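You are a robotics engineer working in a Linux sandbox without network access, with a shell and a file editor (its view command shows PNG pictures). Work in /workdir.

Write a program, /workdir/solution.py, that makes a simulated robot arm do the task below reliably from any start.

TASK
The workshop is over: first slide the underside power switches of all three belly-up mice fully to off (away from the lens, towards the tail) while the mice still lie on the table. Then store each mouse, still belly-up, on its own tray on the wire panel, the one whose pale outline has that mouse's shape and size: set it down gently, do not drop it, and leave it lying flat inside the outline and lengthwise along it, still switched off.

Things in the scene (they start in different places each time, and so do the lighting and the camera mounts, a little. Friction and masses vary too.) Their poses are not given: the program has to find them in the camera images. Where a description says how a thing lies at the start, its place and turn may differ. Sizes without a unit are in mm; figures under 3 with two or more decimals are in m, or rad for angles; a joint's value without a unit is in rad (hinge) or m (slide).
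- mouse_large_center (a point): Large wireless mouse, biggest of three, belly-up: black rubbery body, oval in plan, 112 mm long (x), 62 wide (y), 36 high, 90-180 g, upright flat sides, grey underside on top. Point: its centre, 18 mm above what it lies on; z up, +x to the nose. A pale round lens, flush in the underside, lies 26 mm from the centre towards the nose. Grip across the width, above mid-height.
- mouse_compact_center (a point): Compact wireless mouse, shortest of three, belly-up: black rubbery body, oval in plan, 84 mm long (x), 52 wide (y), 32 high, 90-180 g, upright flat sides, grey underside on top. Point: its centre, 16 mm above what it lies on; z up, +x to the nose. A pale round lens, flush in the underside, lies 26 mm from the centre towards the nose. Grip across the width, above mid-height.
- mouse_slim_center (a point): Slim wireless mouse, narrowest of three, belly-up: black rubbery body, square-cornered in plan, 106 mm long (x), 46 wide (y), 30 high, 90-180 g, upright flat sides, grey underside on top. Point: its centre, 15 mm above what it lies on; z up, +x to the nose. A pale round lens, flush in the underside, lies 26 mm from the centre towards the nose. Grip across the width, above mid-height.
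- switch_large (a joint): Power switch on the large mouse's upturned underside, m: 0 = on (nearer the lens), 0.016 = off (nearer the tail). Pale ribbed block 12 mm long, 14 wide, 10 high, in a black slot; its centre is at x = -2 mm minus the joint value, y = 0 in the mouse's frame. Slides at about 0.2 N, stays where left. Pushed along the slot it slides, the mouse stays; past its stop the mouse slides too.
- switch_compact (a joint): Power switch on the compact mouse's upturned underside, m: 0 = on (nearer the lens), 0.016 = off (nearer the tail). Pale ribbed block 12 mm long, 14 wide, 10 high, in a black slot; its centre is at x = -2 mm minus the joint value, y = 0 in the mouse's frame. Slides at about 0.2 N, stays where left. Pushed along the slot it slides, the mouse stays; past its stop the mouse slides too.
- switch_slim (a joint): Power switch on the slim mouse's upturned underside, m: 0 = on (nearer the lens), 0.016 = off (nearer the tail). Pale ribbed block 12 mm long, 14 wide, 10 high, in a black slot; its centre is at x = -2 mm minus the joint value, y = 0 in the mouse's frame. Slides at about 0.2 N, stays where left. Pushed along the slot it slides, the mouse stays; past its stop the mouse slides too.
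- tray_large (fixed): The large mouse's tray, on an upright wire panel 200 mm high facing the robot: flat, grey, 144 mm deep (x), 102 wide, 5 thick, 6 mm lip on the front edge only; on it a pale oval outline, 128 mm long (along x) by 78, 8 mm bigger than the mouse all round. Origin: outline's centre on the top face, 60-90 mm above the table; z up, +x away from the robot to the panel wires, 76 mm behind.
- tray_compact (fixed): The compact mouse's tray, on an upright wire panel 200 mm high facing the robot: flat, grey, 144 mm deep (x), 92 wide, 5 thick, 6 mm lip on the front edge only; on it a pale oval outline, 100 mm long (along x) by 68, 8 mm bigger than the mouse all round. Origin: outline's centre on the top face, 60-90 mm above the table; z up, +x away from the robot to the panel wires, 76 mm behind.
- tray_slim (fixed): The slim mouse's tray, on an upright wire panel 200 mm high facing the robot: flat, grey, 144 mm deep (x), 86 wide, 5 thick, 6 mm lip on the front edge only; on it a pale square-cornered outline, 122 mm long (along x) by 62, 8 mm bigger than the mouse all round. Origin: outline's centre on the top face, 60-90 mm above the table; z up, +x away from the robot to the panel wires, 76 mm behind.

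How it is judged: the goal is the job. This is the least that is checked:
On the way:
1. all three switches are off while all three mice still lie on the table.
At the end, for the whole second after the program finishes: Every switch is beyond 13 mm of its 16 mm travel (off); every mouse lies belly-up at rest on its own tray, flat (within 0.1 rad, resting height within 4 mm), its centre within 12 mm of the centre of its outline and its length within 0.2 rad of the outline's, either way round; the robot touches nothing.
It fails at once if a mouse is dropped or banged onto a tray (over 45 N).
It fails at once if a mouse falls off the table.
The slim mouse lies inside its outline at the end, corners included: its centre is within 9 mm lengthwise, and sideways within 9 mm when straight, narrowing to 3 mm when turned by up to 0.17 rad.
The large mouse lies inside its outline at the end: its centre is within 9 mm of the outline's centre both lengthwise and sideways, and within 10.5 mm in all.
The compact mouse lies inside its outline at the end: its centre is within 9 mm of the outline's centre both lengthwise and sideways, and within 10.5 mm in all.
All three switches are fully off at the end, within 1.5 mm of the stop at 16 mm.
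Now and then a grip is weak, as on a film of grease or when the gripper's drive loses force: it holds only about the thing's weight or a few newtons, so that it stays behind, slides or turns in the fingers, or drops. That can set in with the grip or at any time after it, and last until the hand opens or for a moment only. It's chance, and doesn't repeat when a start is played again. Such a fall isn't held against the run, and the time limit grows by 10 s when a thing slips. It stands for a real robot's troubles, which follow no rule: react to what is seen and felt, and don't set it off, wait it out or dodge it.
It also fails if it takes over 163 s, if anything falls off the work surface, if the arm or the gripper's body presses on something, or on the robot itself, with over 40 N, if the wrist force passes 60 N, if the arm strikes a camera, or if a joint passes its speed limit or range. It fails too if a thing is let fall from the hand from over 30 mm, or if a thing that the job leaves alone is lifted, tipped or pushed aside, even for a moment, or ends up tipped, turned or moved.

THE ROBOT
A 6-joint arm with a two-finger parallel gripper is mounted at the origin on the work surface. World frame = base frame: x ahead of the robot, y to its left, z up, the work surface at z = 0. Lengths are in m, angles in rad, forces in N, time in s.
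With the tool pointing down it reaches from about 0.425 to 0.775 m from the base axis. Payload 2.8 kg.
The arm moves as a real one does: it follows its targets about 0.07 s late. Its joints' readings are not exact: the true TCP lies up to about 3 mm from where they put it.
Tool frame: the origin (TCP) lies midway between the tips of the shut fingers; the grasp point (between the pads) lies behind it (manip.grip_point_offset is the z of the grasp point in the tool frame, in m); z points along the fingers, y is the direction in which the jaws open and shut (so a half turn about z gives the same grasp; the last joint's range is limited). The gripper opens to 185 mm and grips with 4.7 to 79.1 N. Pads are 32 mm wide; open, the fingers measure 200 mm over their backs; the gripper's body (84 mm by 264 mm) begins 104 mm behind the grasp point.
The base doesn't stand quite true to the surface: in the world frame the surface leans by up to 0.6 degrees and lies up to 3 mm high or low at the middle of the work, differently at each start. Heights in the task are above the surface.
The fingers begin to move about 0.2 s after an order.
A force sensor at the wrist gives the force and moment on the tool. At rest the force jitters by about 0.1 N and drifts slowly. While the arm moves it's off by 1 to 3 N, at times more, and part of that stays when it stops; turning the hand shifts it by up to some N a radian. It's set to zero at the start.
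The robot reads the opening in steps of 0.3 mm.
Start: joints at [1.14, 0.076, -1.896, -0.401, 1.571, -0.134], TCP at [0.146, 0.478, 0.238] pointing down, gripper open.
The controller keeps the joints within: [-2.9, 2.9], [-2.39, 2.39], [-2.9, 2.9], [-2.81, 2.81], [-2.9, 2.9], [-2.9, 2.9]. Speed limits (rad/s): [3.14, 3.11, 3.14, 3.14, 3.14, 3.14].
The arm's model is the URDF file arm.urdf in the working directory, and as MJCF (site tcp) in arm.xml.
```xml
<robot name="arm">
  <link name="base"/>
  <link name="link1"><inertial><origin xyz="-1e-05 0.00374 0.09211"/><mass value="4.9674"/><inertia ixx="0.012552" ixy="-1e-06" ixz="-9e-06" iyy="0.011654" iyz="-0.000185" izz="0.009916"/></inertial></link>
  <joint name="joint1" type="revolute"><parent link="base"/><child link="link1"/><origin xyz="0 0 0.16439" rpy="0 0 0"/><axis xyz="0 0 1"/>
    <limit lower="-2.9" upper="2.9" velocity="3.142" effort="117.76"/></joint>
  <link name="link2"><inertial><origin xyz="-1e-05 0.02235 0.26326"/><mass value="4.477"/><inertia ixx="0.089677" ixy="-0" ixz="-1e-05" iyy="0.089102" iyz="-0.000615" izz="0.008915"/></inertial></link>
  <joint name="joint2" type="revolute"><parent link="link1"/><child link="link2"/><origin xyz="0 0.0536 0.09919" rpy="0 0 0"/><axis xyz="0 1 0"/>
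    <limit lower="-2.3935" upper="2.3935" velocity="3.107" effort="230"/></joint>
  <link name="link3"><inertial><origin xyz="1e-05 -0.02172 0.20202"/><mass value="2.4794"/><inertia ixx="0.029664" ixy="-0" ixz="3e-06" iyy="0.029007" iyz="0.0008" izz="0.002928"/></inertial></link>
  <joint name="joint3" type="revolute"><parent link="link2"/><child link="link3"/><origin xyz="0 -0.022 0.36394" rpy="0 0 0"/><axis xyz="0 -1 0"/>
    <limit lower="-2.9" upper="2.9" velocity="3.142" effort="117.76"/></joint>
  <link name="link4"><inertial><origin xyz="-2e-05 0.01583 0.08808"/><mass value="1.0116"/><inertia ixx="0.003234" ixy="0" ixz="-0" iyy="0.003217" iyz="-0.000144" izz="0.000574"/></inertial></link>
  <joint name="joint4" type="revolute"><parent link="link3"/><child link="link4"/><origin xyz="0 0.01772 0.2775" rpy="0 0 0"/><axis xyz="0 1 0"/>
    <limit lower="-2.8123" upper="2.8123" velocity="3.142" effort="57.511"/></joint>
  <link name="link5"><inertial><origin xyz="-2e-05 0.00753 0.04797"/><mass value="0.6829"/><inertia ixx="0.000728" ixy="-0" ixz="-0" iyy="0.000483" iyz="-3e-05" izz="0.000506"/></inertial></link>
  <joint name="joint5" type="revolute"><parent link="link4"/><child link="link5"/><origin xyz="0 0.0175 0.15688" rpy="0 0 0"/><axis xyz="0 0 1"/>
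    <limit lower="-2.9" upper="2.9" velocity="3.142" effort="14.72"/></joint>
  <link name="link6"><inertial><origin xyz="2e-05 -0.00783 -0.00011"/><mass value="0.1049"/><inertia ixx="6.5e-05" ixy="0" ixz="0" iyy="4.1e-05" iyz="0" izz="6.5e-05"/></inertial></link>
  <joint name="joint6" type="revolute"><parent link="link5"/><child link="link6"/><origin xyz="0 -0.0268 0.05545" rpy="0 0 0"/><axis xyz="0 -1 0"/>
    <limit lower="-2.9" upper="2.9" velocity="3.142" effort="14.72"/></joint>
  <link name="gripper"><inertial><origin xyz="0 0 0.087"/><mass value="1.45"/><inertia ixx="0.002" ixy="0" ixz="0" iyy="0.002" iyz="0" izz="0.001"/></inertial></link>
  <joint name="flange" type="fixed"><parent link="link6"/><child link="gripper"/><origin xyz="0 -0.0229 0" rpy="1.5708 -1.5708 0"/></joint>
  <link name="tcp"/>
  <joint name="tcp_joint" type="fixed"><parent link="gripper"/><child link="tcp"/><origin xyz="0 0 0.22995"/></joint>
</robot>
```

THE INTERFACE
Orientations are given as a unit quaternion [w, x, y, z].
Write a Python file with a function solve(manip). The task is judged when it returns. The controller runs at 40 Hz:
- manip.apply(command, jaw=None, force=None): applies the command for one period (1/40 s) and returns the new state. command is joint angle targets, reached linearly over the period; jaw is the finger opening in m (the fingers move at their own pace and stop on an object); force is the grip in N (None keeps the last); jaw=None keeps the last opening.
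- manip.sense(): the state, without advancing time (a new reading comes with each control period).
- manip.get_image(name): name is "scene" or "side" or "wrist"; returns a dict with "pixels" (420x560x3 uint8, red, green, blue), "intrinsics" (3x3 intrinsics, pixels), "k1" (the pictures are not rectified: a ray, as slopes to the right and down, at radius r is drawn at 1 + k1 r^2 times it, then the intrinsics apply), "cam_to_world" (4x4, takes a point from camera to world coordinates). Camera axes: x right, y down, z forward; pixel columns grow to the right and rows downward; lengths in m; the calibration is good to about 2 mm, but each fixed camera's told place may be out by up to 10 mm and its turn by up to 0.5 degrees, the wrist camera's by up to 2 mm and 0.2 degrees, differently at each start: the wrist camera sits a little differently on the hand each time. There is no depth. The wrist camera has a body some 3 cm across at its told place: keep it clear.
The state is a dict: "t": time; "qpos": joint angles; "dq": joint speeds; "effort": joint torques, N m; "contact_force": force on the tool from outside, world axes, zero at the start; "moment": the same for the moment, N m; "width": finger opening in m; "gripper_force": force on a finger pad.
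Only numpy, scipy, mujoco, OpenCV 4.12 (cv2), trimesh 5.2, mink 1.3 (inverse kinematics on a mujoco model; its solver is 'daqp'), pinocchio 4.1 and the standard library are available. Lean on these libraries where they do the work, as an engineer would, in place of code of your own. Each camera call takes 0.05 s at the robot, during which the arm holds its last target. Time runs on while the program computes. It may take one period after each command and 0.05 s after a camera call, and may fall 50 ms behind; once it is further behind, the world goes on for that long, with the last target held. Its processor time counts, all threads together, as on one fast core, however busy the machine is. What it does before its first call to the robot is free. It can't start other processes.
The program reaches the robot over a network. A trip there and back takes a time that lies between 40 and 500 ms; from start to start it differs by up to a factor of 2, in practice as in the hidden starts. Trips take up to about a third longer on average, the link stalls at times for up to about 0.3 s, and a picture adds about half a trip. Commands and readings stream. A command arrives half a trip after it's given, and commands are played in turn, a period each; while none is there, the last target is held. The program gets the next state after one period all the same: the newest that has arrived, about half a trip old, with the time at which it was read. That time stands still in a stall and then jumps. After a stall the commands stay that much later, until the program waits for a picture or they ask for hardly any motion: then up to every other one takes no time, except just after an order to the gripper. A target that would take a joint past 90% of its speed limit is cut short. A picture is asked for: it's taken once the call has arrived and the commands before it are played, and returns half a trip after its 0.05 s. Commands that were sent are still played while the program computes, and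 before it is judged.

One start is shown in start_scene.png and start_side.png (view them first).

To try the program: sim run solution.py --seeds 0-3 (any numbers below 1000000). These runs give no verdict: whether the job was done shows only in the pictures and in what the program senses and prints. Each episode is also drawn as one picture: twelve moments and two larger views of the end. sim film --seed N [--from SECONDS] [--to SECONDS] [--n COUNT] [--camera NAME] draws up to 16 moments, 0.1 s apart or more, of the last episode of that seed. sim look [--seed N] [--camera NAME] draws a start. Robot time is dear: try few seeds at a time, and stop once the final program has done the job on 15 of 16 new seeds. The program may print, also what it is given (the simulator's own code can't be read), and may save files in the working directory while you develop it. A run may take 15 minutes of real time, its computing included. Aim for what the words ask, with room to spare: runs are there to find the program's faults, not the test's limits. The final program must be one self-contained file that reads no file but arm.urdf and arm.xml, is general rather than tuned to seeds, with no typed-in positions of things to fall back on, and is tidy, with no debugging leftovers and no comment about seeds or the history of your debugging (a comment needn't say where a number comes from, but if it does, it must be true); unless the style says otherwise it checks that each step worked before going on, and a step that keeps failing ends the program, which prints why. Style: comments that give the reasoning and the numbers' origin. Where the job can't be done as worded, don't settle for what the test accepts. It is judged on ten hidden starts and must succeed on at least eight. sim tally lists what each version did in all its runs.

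View /workdir/start_scene.png

View /workdir/start_side.png

```bash
cd /workdir; ls -la; cat arm.xml; sim --help; nproc
```

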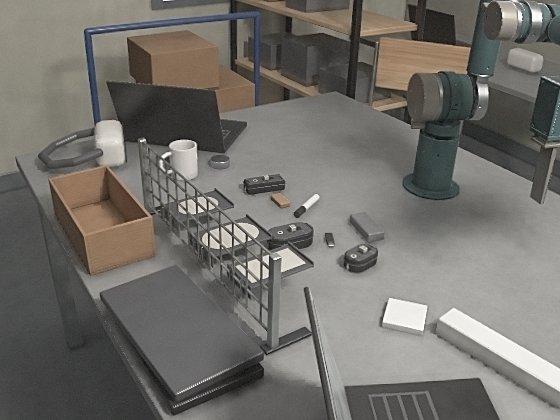

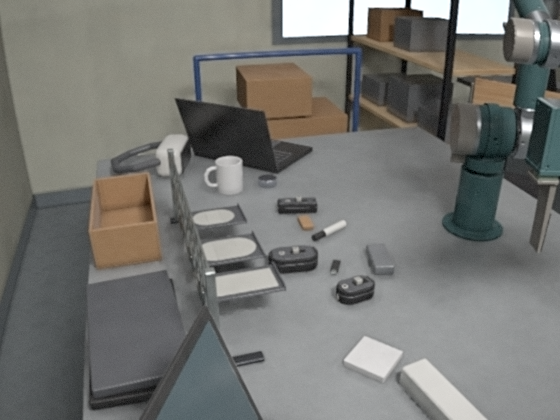

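```text
total 652
drwxr-xr-x  3 agent agent   4096 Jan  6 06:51 .
drwxr-xr-x 23 root  root    4096 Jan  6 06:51 ..
-rw-r--r--  1 agent agent   3038 Jan  1  1970 arm.urdf
-rw-r--r--  1 agent agent   2077 Jan  1  1970 arm.xml
drwxr-xr-x  2 agent agent   4096 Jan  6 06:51 pics
-rw-r--r--  1 agent agent 339695 Jan  1  1970 start_scene.png
-rw-r--r--  1 agent agent 303898 Jan  1  1970 start_side.png
<mujoco model="arm">
  <compiler angle="radian" eulerseq="XYZ"/>
  <worldbody>
    <body name="link1" pos="0 0 0.16439" euler="0 0 0">
      <joint name="joint1" axis="0 0 1" range="-2.9 2.9" armature="2.72"/>
      <inertial pos="-1e-05 0.00374 0.09211" mass="4.9674" fullinertia="0.012552 0.011654 0.009916 -1e-06 -9e-06 -0.000185"/>
      <body name="link2" pos="0 0.0536 0.09919" euler="0 0 0">
        <joint name="joint2" axis="0 1 0" range="-2.3935 2.3935" armature="7.1"/>
        <inertial pos="-1e-05 0.02235 0.26326" mass="4.477" fullinertia="0.089677 0.089102 0.008915 -0 -1e-05 -0.000615"/>
        <body name="link3" pos="0 -0.022 0.36394" euler="0 0 0">
          <joint name="joint3" axis="0 -1 0" range="-2.9 2.9" armature="2.46"/>
          <inertial pos="1e-05 -0.02172 0.20202" mass="2.4794" fullinertia="0.029664 0.029007 0.002928 -0 3e-06 0.0008"/>
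          <body name="link4" pos="0 0.01772 0.2775" euler="0 0 0">
            <joint name="joint4" axis="0 1 0" range="-2.8123 2.8123" armature="0.282"/>
            <inertial pos="-2e-05 0.01583 0.08808" mass="1.0116" fullinertia="0.003234 0.003217 0.000574 0 -0 -0.000144"/>
            <body name="link5" pos="0 0.0175 0.15688" euler="0 0 0">
              <joint name="joint5" axis="0 0 1" range="-2.9 2.9" armature="0.105"/>
              <inertial pos="-2e-05 0.00753 0.04797" mass="0.6829" fullinertia="0.000728 0.000483 0.000506 -0 -0 -3e-05"/>
              <body name="link6" pos="0 -0.0268 0.05545" euler="0 0 0">
                <joint name="joint6" axis="0 -1 0" range="-2.9 2.9" armature="0.0966"/>
                <inertial pos="2e-05 -0.00783 -0.00011" mass="0.1049" fullinertia="6.5e-05 4.1e-05 6.5e-05 0 0 0"/>
                <body name="gripper" pos="0 -0.0229 0" euler="1.5708 -1.5708 0">
                  <inertial pos="0 0 0.087" mass="1.45" diaginertia="0.002 0.002 0.001"/>
                  <site name="tcp" pos="0 0 0.22995"/>
                </body>
              </body>
            </body>
          </body>
        </body>
      </body>
    </body>
  </worldbody>
</mujoco>usage: sim [-h] {run,look,film,tally} ...

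positional arguments:
  {run,look,film,tally}

options:
  -h, --help            show this help message and exit
4
```

```bash
cd /workdir; for c in run look film tally; do sim $c --help; done; ls pics; cat arm.urdf | head -5; python -V; python -c "import matplotlib; print(matplotlib.__version__)"
```

```bash
cd /workdir; for s in 1 2 3; do sim look --seed $s; done; sim look --seed 1 --camera wrist; ls pics
```

```text
usage: sim run [-h] [--seeds SEEDS] [--film] program

positional arguments:
  program

options:
  -h, --help     show this help message and exit
  --seeds SEEDS
  --film
usage: sim look [-h] [--seed SEED] [--camera CAMERA]

options:
  -h, --help       show this help message and exit
  --seed SEED
  --camera CAMERA
usage: sim film [-h] [--seed SEED] [--from START] [--to STOP] [--n N]
                [--camera CAMERA]

options:
  -h, --help       show this help message and exit
  --seed SEED
  --from START
  --to STOP
  --n N
  --camera CAMERA
usage: sim tally [-h] [program]

positional arguments:
  program

options:
  -h, --help  show this help message and exit
<robot name="arm">
  <link name="base"/>
  <link name="link1"><inertial><origin xyz="-1e-05 0.00374 0.09211"/><mass value="4.9674"/><inertia ixx="0.012552" ixy="-1e-06" ixz="-9e-06" iyy="0.011654" iyz="-0.000185" izz="0.009916"/></inertial></link>
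  <joint name="joint1" type="revolute"><parent link="base"/><child link="link1"/><origin xyz="0 0 0.16439" rpy="0 0 0"/><axis xyz="0 0 1"/>
    <limit lower="-2.9" upper="2.9" velocity="3.142" effort="117.76"/></joint>
Python 3.13.15
Traceback (most recent call last):
  File "<string>", line 1, in <module>
    import matplotlib; print(matplotlib.__version__)
    ^^^^^^^^^^^^^^^^^
ModuleNotFoundError: No module named 'matplotlib'
```

```text
picture: /workdir/pics/look_1.png
picture: /workdir/pics/look_2.png
picture: /workdir/pics/look_3.png
picture: /workdir/pics/look_4.png
look_1.png
look_2.png
look_3.png
look_4.png
```

View /workdir/pics/look_1.png

View /workdir/pics/look_2.png

View /workdir/pics/look_3.png

View /workdir/pics/look_4.png

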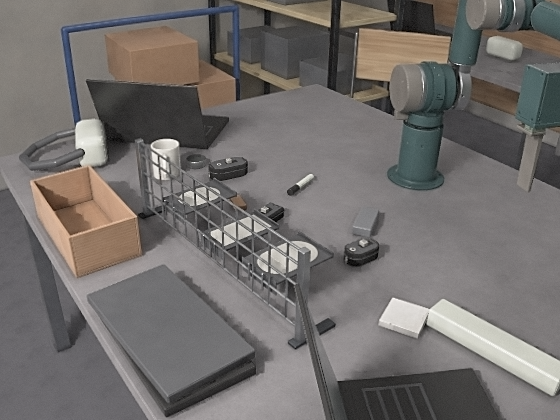

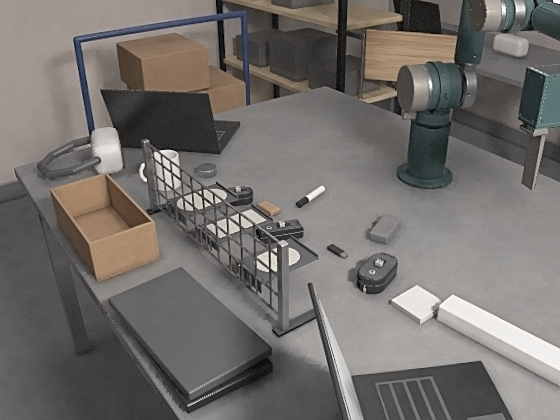

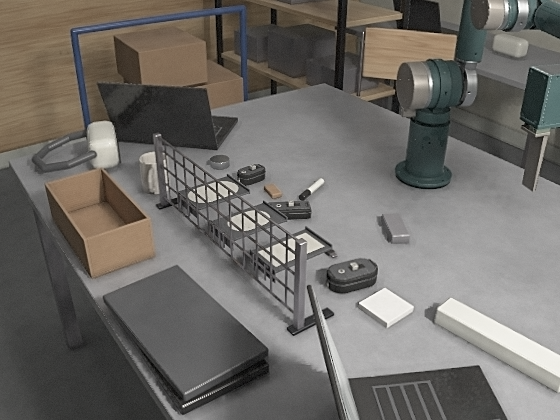

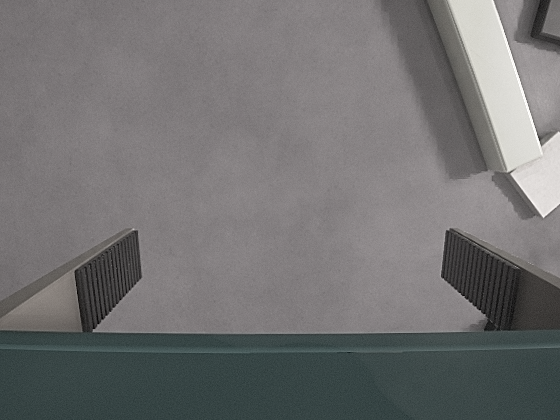

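```bash
cd /workdir; mkdir -p dev; cat > dev/p0.py <<'E'
import numpy as np, mujoco, pickle, time
np.set_printoptions(precision=4,suppress=True)
def solve(manip):
    m=mujoco.MjModel.from_xml_path('arm.xml'); d=mujoco.MjData(m)
    s=manip.sense(); print(s, manip.grip_point_offset, [a for a in dir(manip) if not a.startswith('_')])
    d.qpos[:]=s['qpos']; mujoco.mj_kinematics(m,d)
    T=np.eye(4); T[:3,:3]=d.site_xmat[0].reshape(3,3); T[:3,3]=d.site_xpos[0]; print(T)
    out={}
    for n in ['scene','side','wrist']:
        im=manip.get_image(n); out[n]=im
        print(n,im.keys(),im['intrinsics'],im['k1'],im['cam_to_world'],manip.sense()['t'])
    print(np.linalg.inv(T)@im['cam_to_world'])
    pickle.dump(out,open('dev/p0.pkl','wb'))
    q=np.array(s['qpos'])
    for i in range(60):
        s=manip.apply(q,jaw=0.0); 
        if i%4==0: print(s['t'],s['width'],s['gripper_force'],s['contact_force'])
    for i in range(30): s=manip.apply(q)
    print(s)
    out['shut']=manip.get_image('wrist')
    pickle.dump(out,open('dev/p0.pkl','wb'))
E
sim run dev/p0.py --seeds 1; ls dev
```

```text
seed 1: ran (4.24 s)
  peaks (forces smoothed over 0.04 s; joint_speed as a share of its limit): {'wrist_N': 0.03, 'joint_speed': 0.0}
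  printed:
    {'t': 0.0, 'qpos': array([ 1.14  ,  0.0768, -1.8965, -0.4005,  1.5708, -0.134 ]), 'dq': array([-0.0005,  0.0003, -0.0018,  0.0005,  0.0023,  0.0016]), 'effort': array([ -0.1711, -20.4655,  18.0866,  -5.4104,  -0.0036,   0.0085]), 'contact_force': array([0., 0., 0.]), 'moment': array([0.006 , 0.004 , 0.0023]), 'gripper_force': 0.0, 'width': 0.184667} -0.0115 ['Unreachable', 'apply', 'get_image', 'grip_point_offset', 'sense']
    [[ 0.2925  0.9563 -0.0008  0.146 ]
     [ 0.9563 -0.2925 -0.0018  0.4777]
     [-0.0019 -0.0003 -1.      0.2377]
     [ 0.      0.      0.      1.    ]]
    scene dict_keys(['pixels', 'intrinsics', 'k1', 'cam_to_world']) [[575.1936   0.     265.3657]
     [  0.     575.1936 206.4645]
     [  0.       0.       1.    ]] -0.1517830009683861 [[-0.8247  0.2729 -0.4954  1.155 ]
     [ 0.5655  0.4187 -0.7106  0.9241]
     [ 0.0135 -0.8661 -0.4996  0.706 ]
     [ 0.      0.      0.      1.    ]] 0.125
    side dict_keys(['pixels', 'intrinsics', 'k1', 'cam_to_world']) [[516.2212   0.     278.8078]
     [  0.     516.2212 220.1133]
     [  0.       0.       1.    ]] -0.18679111318877414 [[-0.9633  0.1347 -0.2323  0.7972]
     [ 0.2683  0.4481 -0.8528  0.9889]
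     [-0.0108 -0.8838 -0.4678  0.626 ]
     [ 0.      0.      0.      1.    ]] 0.3
    wrist dict_keys(['pixels', 'intrinsics', 'k1', 'cam_to_world']) [[363.4177   0.     275.67  ]
     [  0.     363.4177 212.9435]
     [  0.       0.       1.    ]] -0.05173303130694981 [[ 0.9564 -0.2847 -0.065   0.156 ]
     [-0.292  -0.9336 -0.2078  0.5487]
     [-0.0016  0.2177 -0.976   0.4474]
     [ 0.      0.      0.      1.    ]] 0.475
    [[ 0.0005 -0.9764 -0.2159  0.0704]
     [ 1.      0.0008 -0.0011 -0.0112]
     [ 0.0013 -0.2159  0.9764 -0.2099]
     [ 0.      0.      0.      1.    ]]
    0.5 0.184667 0.0 [ 0.0691 -0.0101  0.0949]
    0.6 0.184667 0.0 [ 0.0026 -0.0362  0.0297]
    0.6917 0.184667 0.0 [-0.0015  0.0093  0.0051]
    0.8 0.18052300000000002 0.0 [0.0432 0.0168 0.0348]
    0.9 0.164206 0.0 [ 0.0025 -0.0291  0.0112]
    0.9917 0.147371 0.0 [-0.0016 -0.0153 -0.1283]
    1.0917 0.128464 0.0 [-0.0082  0.0439  0.0994]
    1.1917 0.109816 0.0 [-0.0655 -0.0113 -0.0743]
    1.2917 0.090909 0.0 [-0.0054  0.0961  0.0845]
    1.4 0.070448 0.0 [-0.015  -0.0122  0.0816]
    1.4667 0.058016 0.0 [0.0631 0.0814 0.0133]
    1.6 0.032893 0.0 [-0.0534 -0.0367 -0.0126]
    1.6917 0.015799 0.0 [-0.0291  0.0064 -0.0099]
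    1.7917 0.002331 0.0 [-0.0636  0.0424  0.0499]
    1.8917 0.000518 0.0 [0.0204 0.0153 0.0256]
    {'t': 2.7167, 'qpos': array([ 1.14  ,  0.0768, -1.8965, -0.4005,  1.5708, -0.134 ]), 'dq': array([ 0.0017, -0.0002, -0.    ,  0.0008, -0.0002,  0.0014]), 'effort': array([ -0.1531, -18.9139,  16.8463,  -5.0673,  -0.0068,   0.0065]), 'contact_force': array([0.0266, 0.0442, 0.0365]), 'moment': array([-0.0024, -0.0049, -0.0031]), 'gripper_force': 0.0, 'width': 0.000518}
seed 1 drawn, picture: /workdir/pics/film_1_1.png
1 run
p0.pkl
p0.py
```

```bash
cd /workdir; cat > dev/a0.py <<'E'
import pickle,numpy as np,cv2
np.set_printoptions(precision=3,suppress=True)
o=pickle.load(open('dev/p0.pkl','rb'))
def bp(im,uv,z):
    p=cv2.undistortPoints(np.array([[uv]],float),im['intrinsics'],np.array([im['k1'],0,0,0]))[0,0]
    T=im['cam_to_world']; d=T[:3,:3]@[*p,1]; return T[:3,3]+d*(z-T[2,3])/d[2]
im=o['scene']
for uv,z in [((228,162),.035),((270,208),.035),((362,245),.035),((198,197),.075),((238,232),.075),((288,258),.075),((298,343),0),((146,214),0),((165,175),0),((310,285),.2),((88,80),.2),((200,87),.2),((403,318),.01)]: print(uv,bp(im,uv,z))
cv2.imwrite('dev/t.png',cv2.resize(o['shut']['pixels'][...,::-1],None,fx=2,fy=2,interpolation=cv2.INTER_CUBIC))
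E
python dev/a0.py
```

View /workdir/dev/t.png

View /workdir/pics/film_1_1.png

```text
(228, 162) [ 0.438 -0.283  0.035]
(270, 208) [ 0.485 -0.018  0.035]
(362, 245) [0.411 0.215 0.035]
(198, 197) [ 0.633 -0.092  0.075]
(238, 232) [0.635 0.082 0.075]
(288, 258) [0.604 0.212 0.075]
(298, 343) [0.678 0.347 0.   ]
(146, 214) [ 0.716 -0.207  0.   ]
(165, 175) [ 0.587 -0.37   0.   ]
(310, 285) [0.727 0.425 0.2  ]
(88, 80) [ 0.669 -0.686  0.2  ]
(200, 87) [ 0.43  -0.442  0.2  ]
(403, 318) [0.485 0.412 0.01 ]
```

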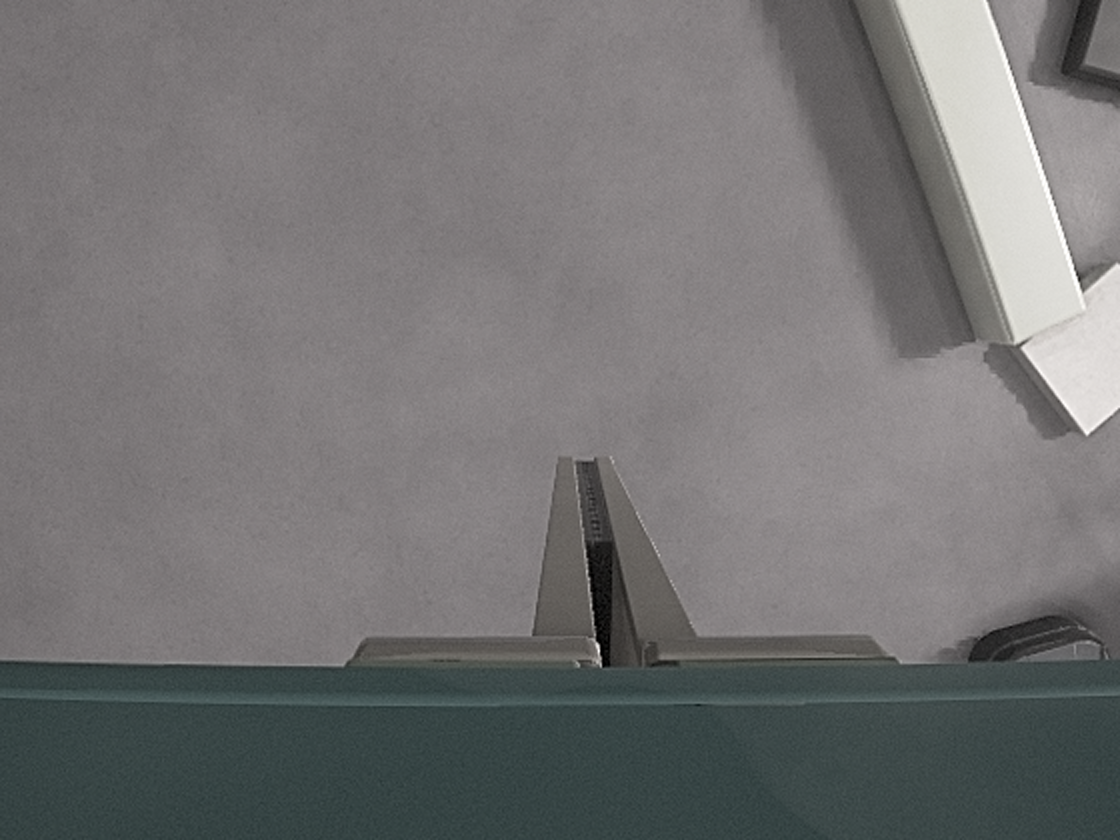

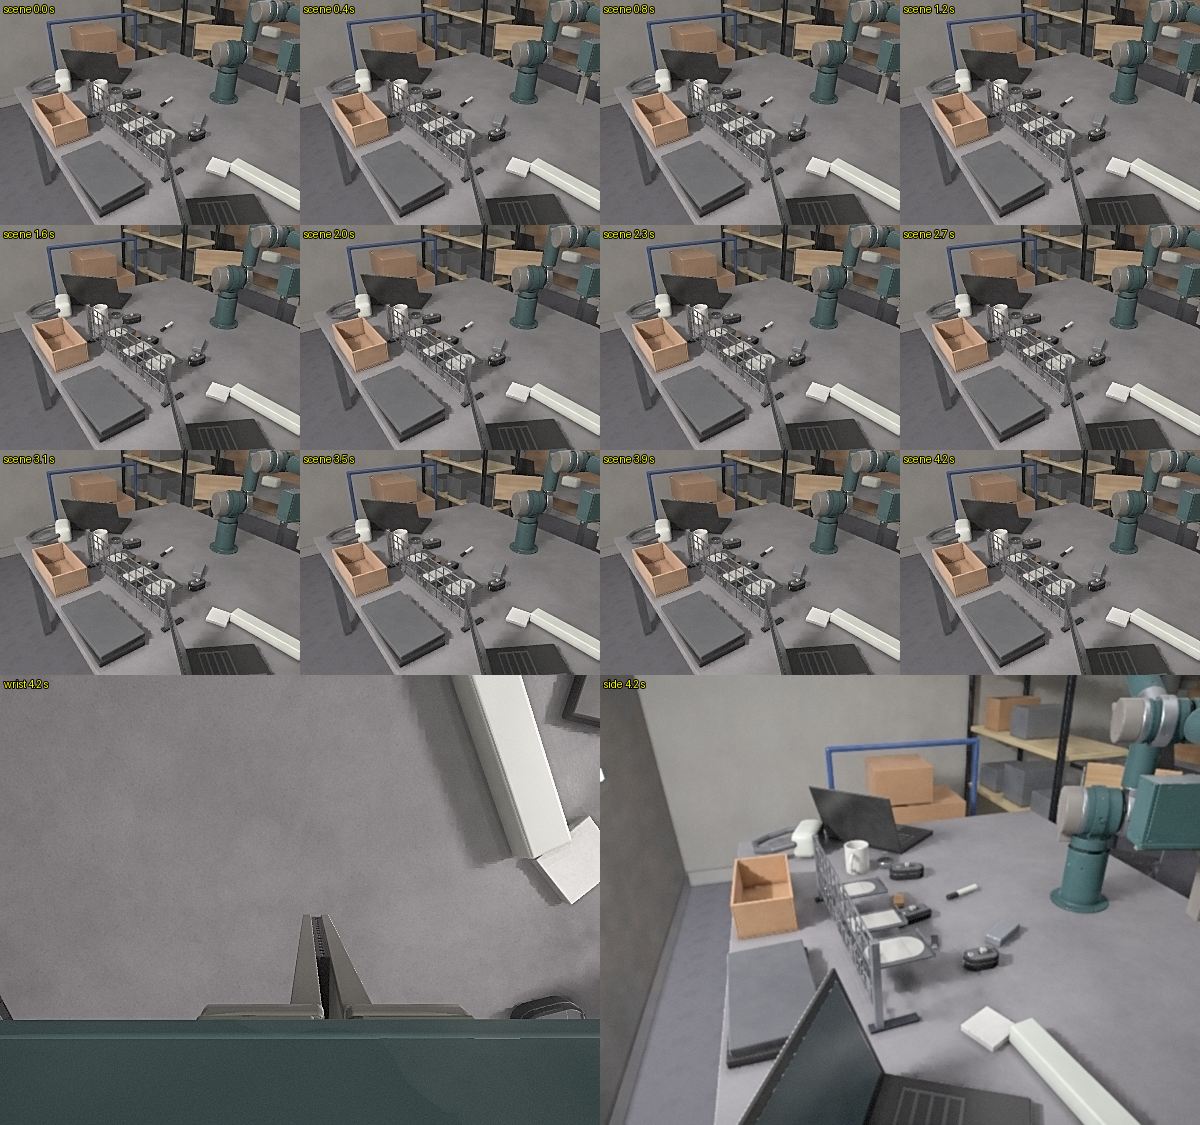

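```bash
cd /workdir; cat > dev/p1.py <<'E'
import numpy as np, mujoco, mink, pickle, time, os
np.set_printoptions(precision=4,suppress=True)
DT=1/40
def down(yaw):
    c,s=np.cos(yaw),np.sin(yaw); return np.array([[c,s,0],[s,-c,0],[0,0,-1.]])
class Arm:
    def __init__(s,manip):
        s.manip=manip
        s.model=mujoco.MjModel.from_xml_path('arm.xml'); s.cfg=mink.Configuration(s.model)
        s.task=mink.FrameTask('tcp','site',1.0,0.3,lm_damping=1e-6)
        s.state=manip.sense(); s.q=np.array(s.state['qpos'])
        T=s.fk(s.q); s.p=T[:3,3]; s.yaw=np.arctan2(T[1,0],T[0,0]); s.log=[]
    def fk(s,q):
        s.cfg.update(q); return s.cfg.get_transform_frame_to_world('tcp','site').as_matrix()
    def ik(s,p,yaw,q):
        s.cfg.update(q); s.task.set_target(mink.SE3.from_rotation_and_translation(mink.SO3.from_matrix(down(yaw)),p))
        for _ in range(20):
            v=mink.solve_ik(s.cfg,[s.task],1.0,'daqp',1e-9); s.cfg.integrate_inplace(v,1.0)
            if np.abs(v).max()<2e-3: break
        return s.cfg.q
    def step(s,**k):
        s.state=s.manip.apply(s.q,**k); s.log.append((s.q.copy(),s.state))
    def move(s,p,yaw,v=0.3):
        p=np.array(p,float); p0,y0=s.p,s.yaw
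        T=max(1.5*np.linalg.norm(p-p0)/v,1.5*abs(yaw-y0)/1.5,0.5); n=int(T/DT)+1
        for i in range(1,n+1):
            u=i/n; u=u*u*(3-2*u); s.p=p0+u*(p-p0); s.yaw=y0+u*(yaw-y0); s.q=s.ik(s.p,s.yaw,s.q); s.step()
def solve(manip):
    a=Arm(manip); out=[]
    fixed=[manip.get_image('scene'),manip.get_image('side')]
    a.step(jaw=0.1)
    for p,yaw in [((.5,.2,.25),0),((.5,0,.25),0),((.5,-.2,.25),0),((.46,-.2,.13),0),((.46,0,.13),0),((.46,.2,.13),0),((.58,.17,.17),0),((.58,0,.17),0),((.58,-.15,.17),0)]:
        a.move(p,yaw)
        for _ in range(8): a.step()
        im=manip.get_image('wrist'); st=manip.sense(); im['tcp']=a.fk(np.array(st['qpos'])); im['t']=st['t']; out.append(im)
        print(st['t'],im['tcp'][:3,3]-p,(np.linalg.inv(im['tcp'])@im['cam_to_world'])[:3,3],st['contact_force'])
    n=0
    while os.path.exists(f'dev/s{n}.pkl'): n+=1
    pickle.dump(dict(views=out,fixed=fixed,log=a.log),open(f'dev/s{n}.pkl','wb'))
E
sim run dev/p1.py --seeds 1-2
cat > dev/mont.py <<'E'
import pickle,sys,cv2,numpy as np
o=pickle.load(open(sys.argv[1],'rb'))['views']
if len(sys.argv)>2: o=[o[i] for i in eval(sys.argv[2])]
ims=[v['pixels'][:340,:,::-1] for v in o]
while len(ims)%3: ims.append(ims[0]*0)
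cv2.imwrite('dev/t.png',np.vstack([np.hstack(ims[i:i+3]) for i in range(0,len(ims),3)]))
E
python dev/mont.py dev/s0.pkl
```

View /workdir/dev/t.png

```text
seed 1: ran (14.39 s)
  peaks (forces smoothed over 0.04 s; joint_speed as a share of its limit): {'wrist_N': 2.47, 'joint_speed': 0.35}
  printed:
    2.9667 [-0.     -0.0002 -0.0001] [ 0.0704 -0.0112 -0.2099] [-2.0416  0.2972 -0.0903]
    4.3833 [-0.     -0.0009 -0.0001] [ 0.0705 -0.0112 -0.2097] [-1.7193  0.3502 -0.0512]
    5.7833 [-0.0003 -0.      0.0003] [ 0.0703 -0.0113 -0.2096] [-1.7277  0.3405 -0.1144]
    6.8 [ 0.0007  0.0003 -0.0005] [ 0.0704 -0.0114 -0.2096] [-1.7987  0.379  -0.2543]
    8.2083 [-0.0001  0.      0.0003] [ 0.0704 -0.0112 -0.2099] [-1.5637 -0.064   0.1028]
    9.6083 [-0.0006  0.0004  0.0002] [ 0.0703 -0.0112 -0.2098] [-1.8455  0.0197  0.0576]
    10.6333 [0.0012 0.0006 0.0002] [ 0.0704 -0.0112 -0.2099] [-1.6006  0.3445 -0.0134]
    11.8917 [-0.0004 -0.0013 -0.0002] [ 0.0704 -0.0113 -0.2097] [-1.7867  0.1396 -0.0193]
    13.05 [-0.0003 -0.0001  0.0003] [ 0.0702 -0.0113 -0.2099] [-1.7479  0.1638  0.1413]
seed 2: ran (14.22 s)
  peaks (forces smoothed over 0.04 s; joint_speed as a share of its limit): {'wrist_N': 3.51, 'joint_speed': 0.35}
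  printed:
    2.9417 [-0.0001 -0.0002 -0.0002] [ 0.0704 -0.0112 -0.2099] [-0.6348 -0.4351  0.0982]
    4.325 [-0.     -0.0009 -0.0001] [ 0.0705 -0.0112 -0.2097] [-0.3007 -0.381   0.1523]
    5.7083 [-0.0003 -0.      0.0003] [ 0.0703 -0.0113 -0.2097] [-0.4046 -0.4139  0.1259]
    6.7167 [ 0.0007  0.0003 -0.0005] [ 0.0704 -0.0114 -0.2097] [-0.3527 -0.2395 -0.3219]
    8.0917 [-0.0001 -0.      0.0003] [ 0.0704 -0.0113 -0.2098] [-0.5823 -0.6375  0.1451]
    9.4833 [-0.0005  0.0004  0.0002] [ 0.0703 -0.0112 -0.2097] [-0.6531 -0.5109 -0.1566]
    10.5167 [0.0013 0.0001 0.0001] [ 0.0704 -0.0112 -0.21  ] [-0.6708 -0.2746 -0.205 ]
    11.75 [-0.0004 -0.0011 -0.0003] [ 0.0704 -0.0112 -0.2097] [-0.3927 -0.3911 -0.0604]
    12.8917 [-0.0003 -0.0002  0.0003] [ 0.0702 -0.0113 -0.2099] [-0.7958 -0.2227  0.2222]
seed 1 drawn, picture: /workdir/pics/film_3_1.png
seed 2 drawn, picture: /workdir/pics/film_3_2.png
2 run
```

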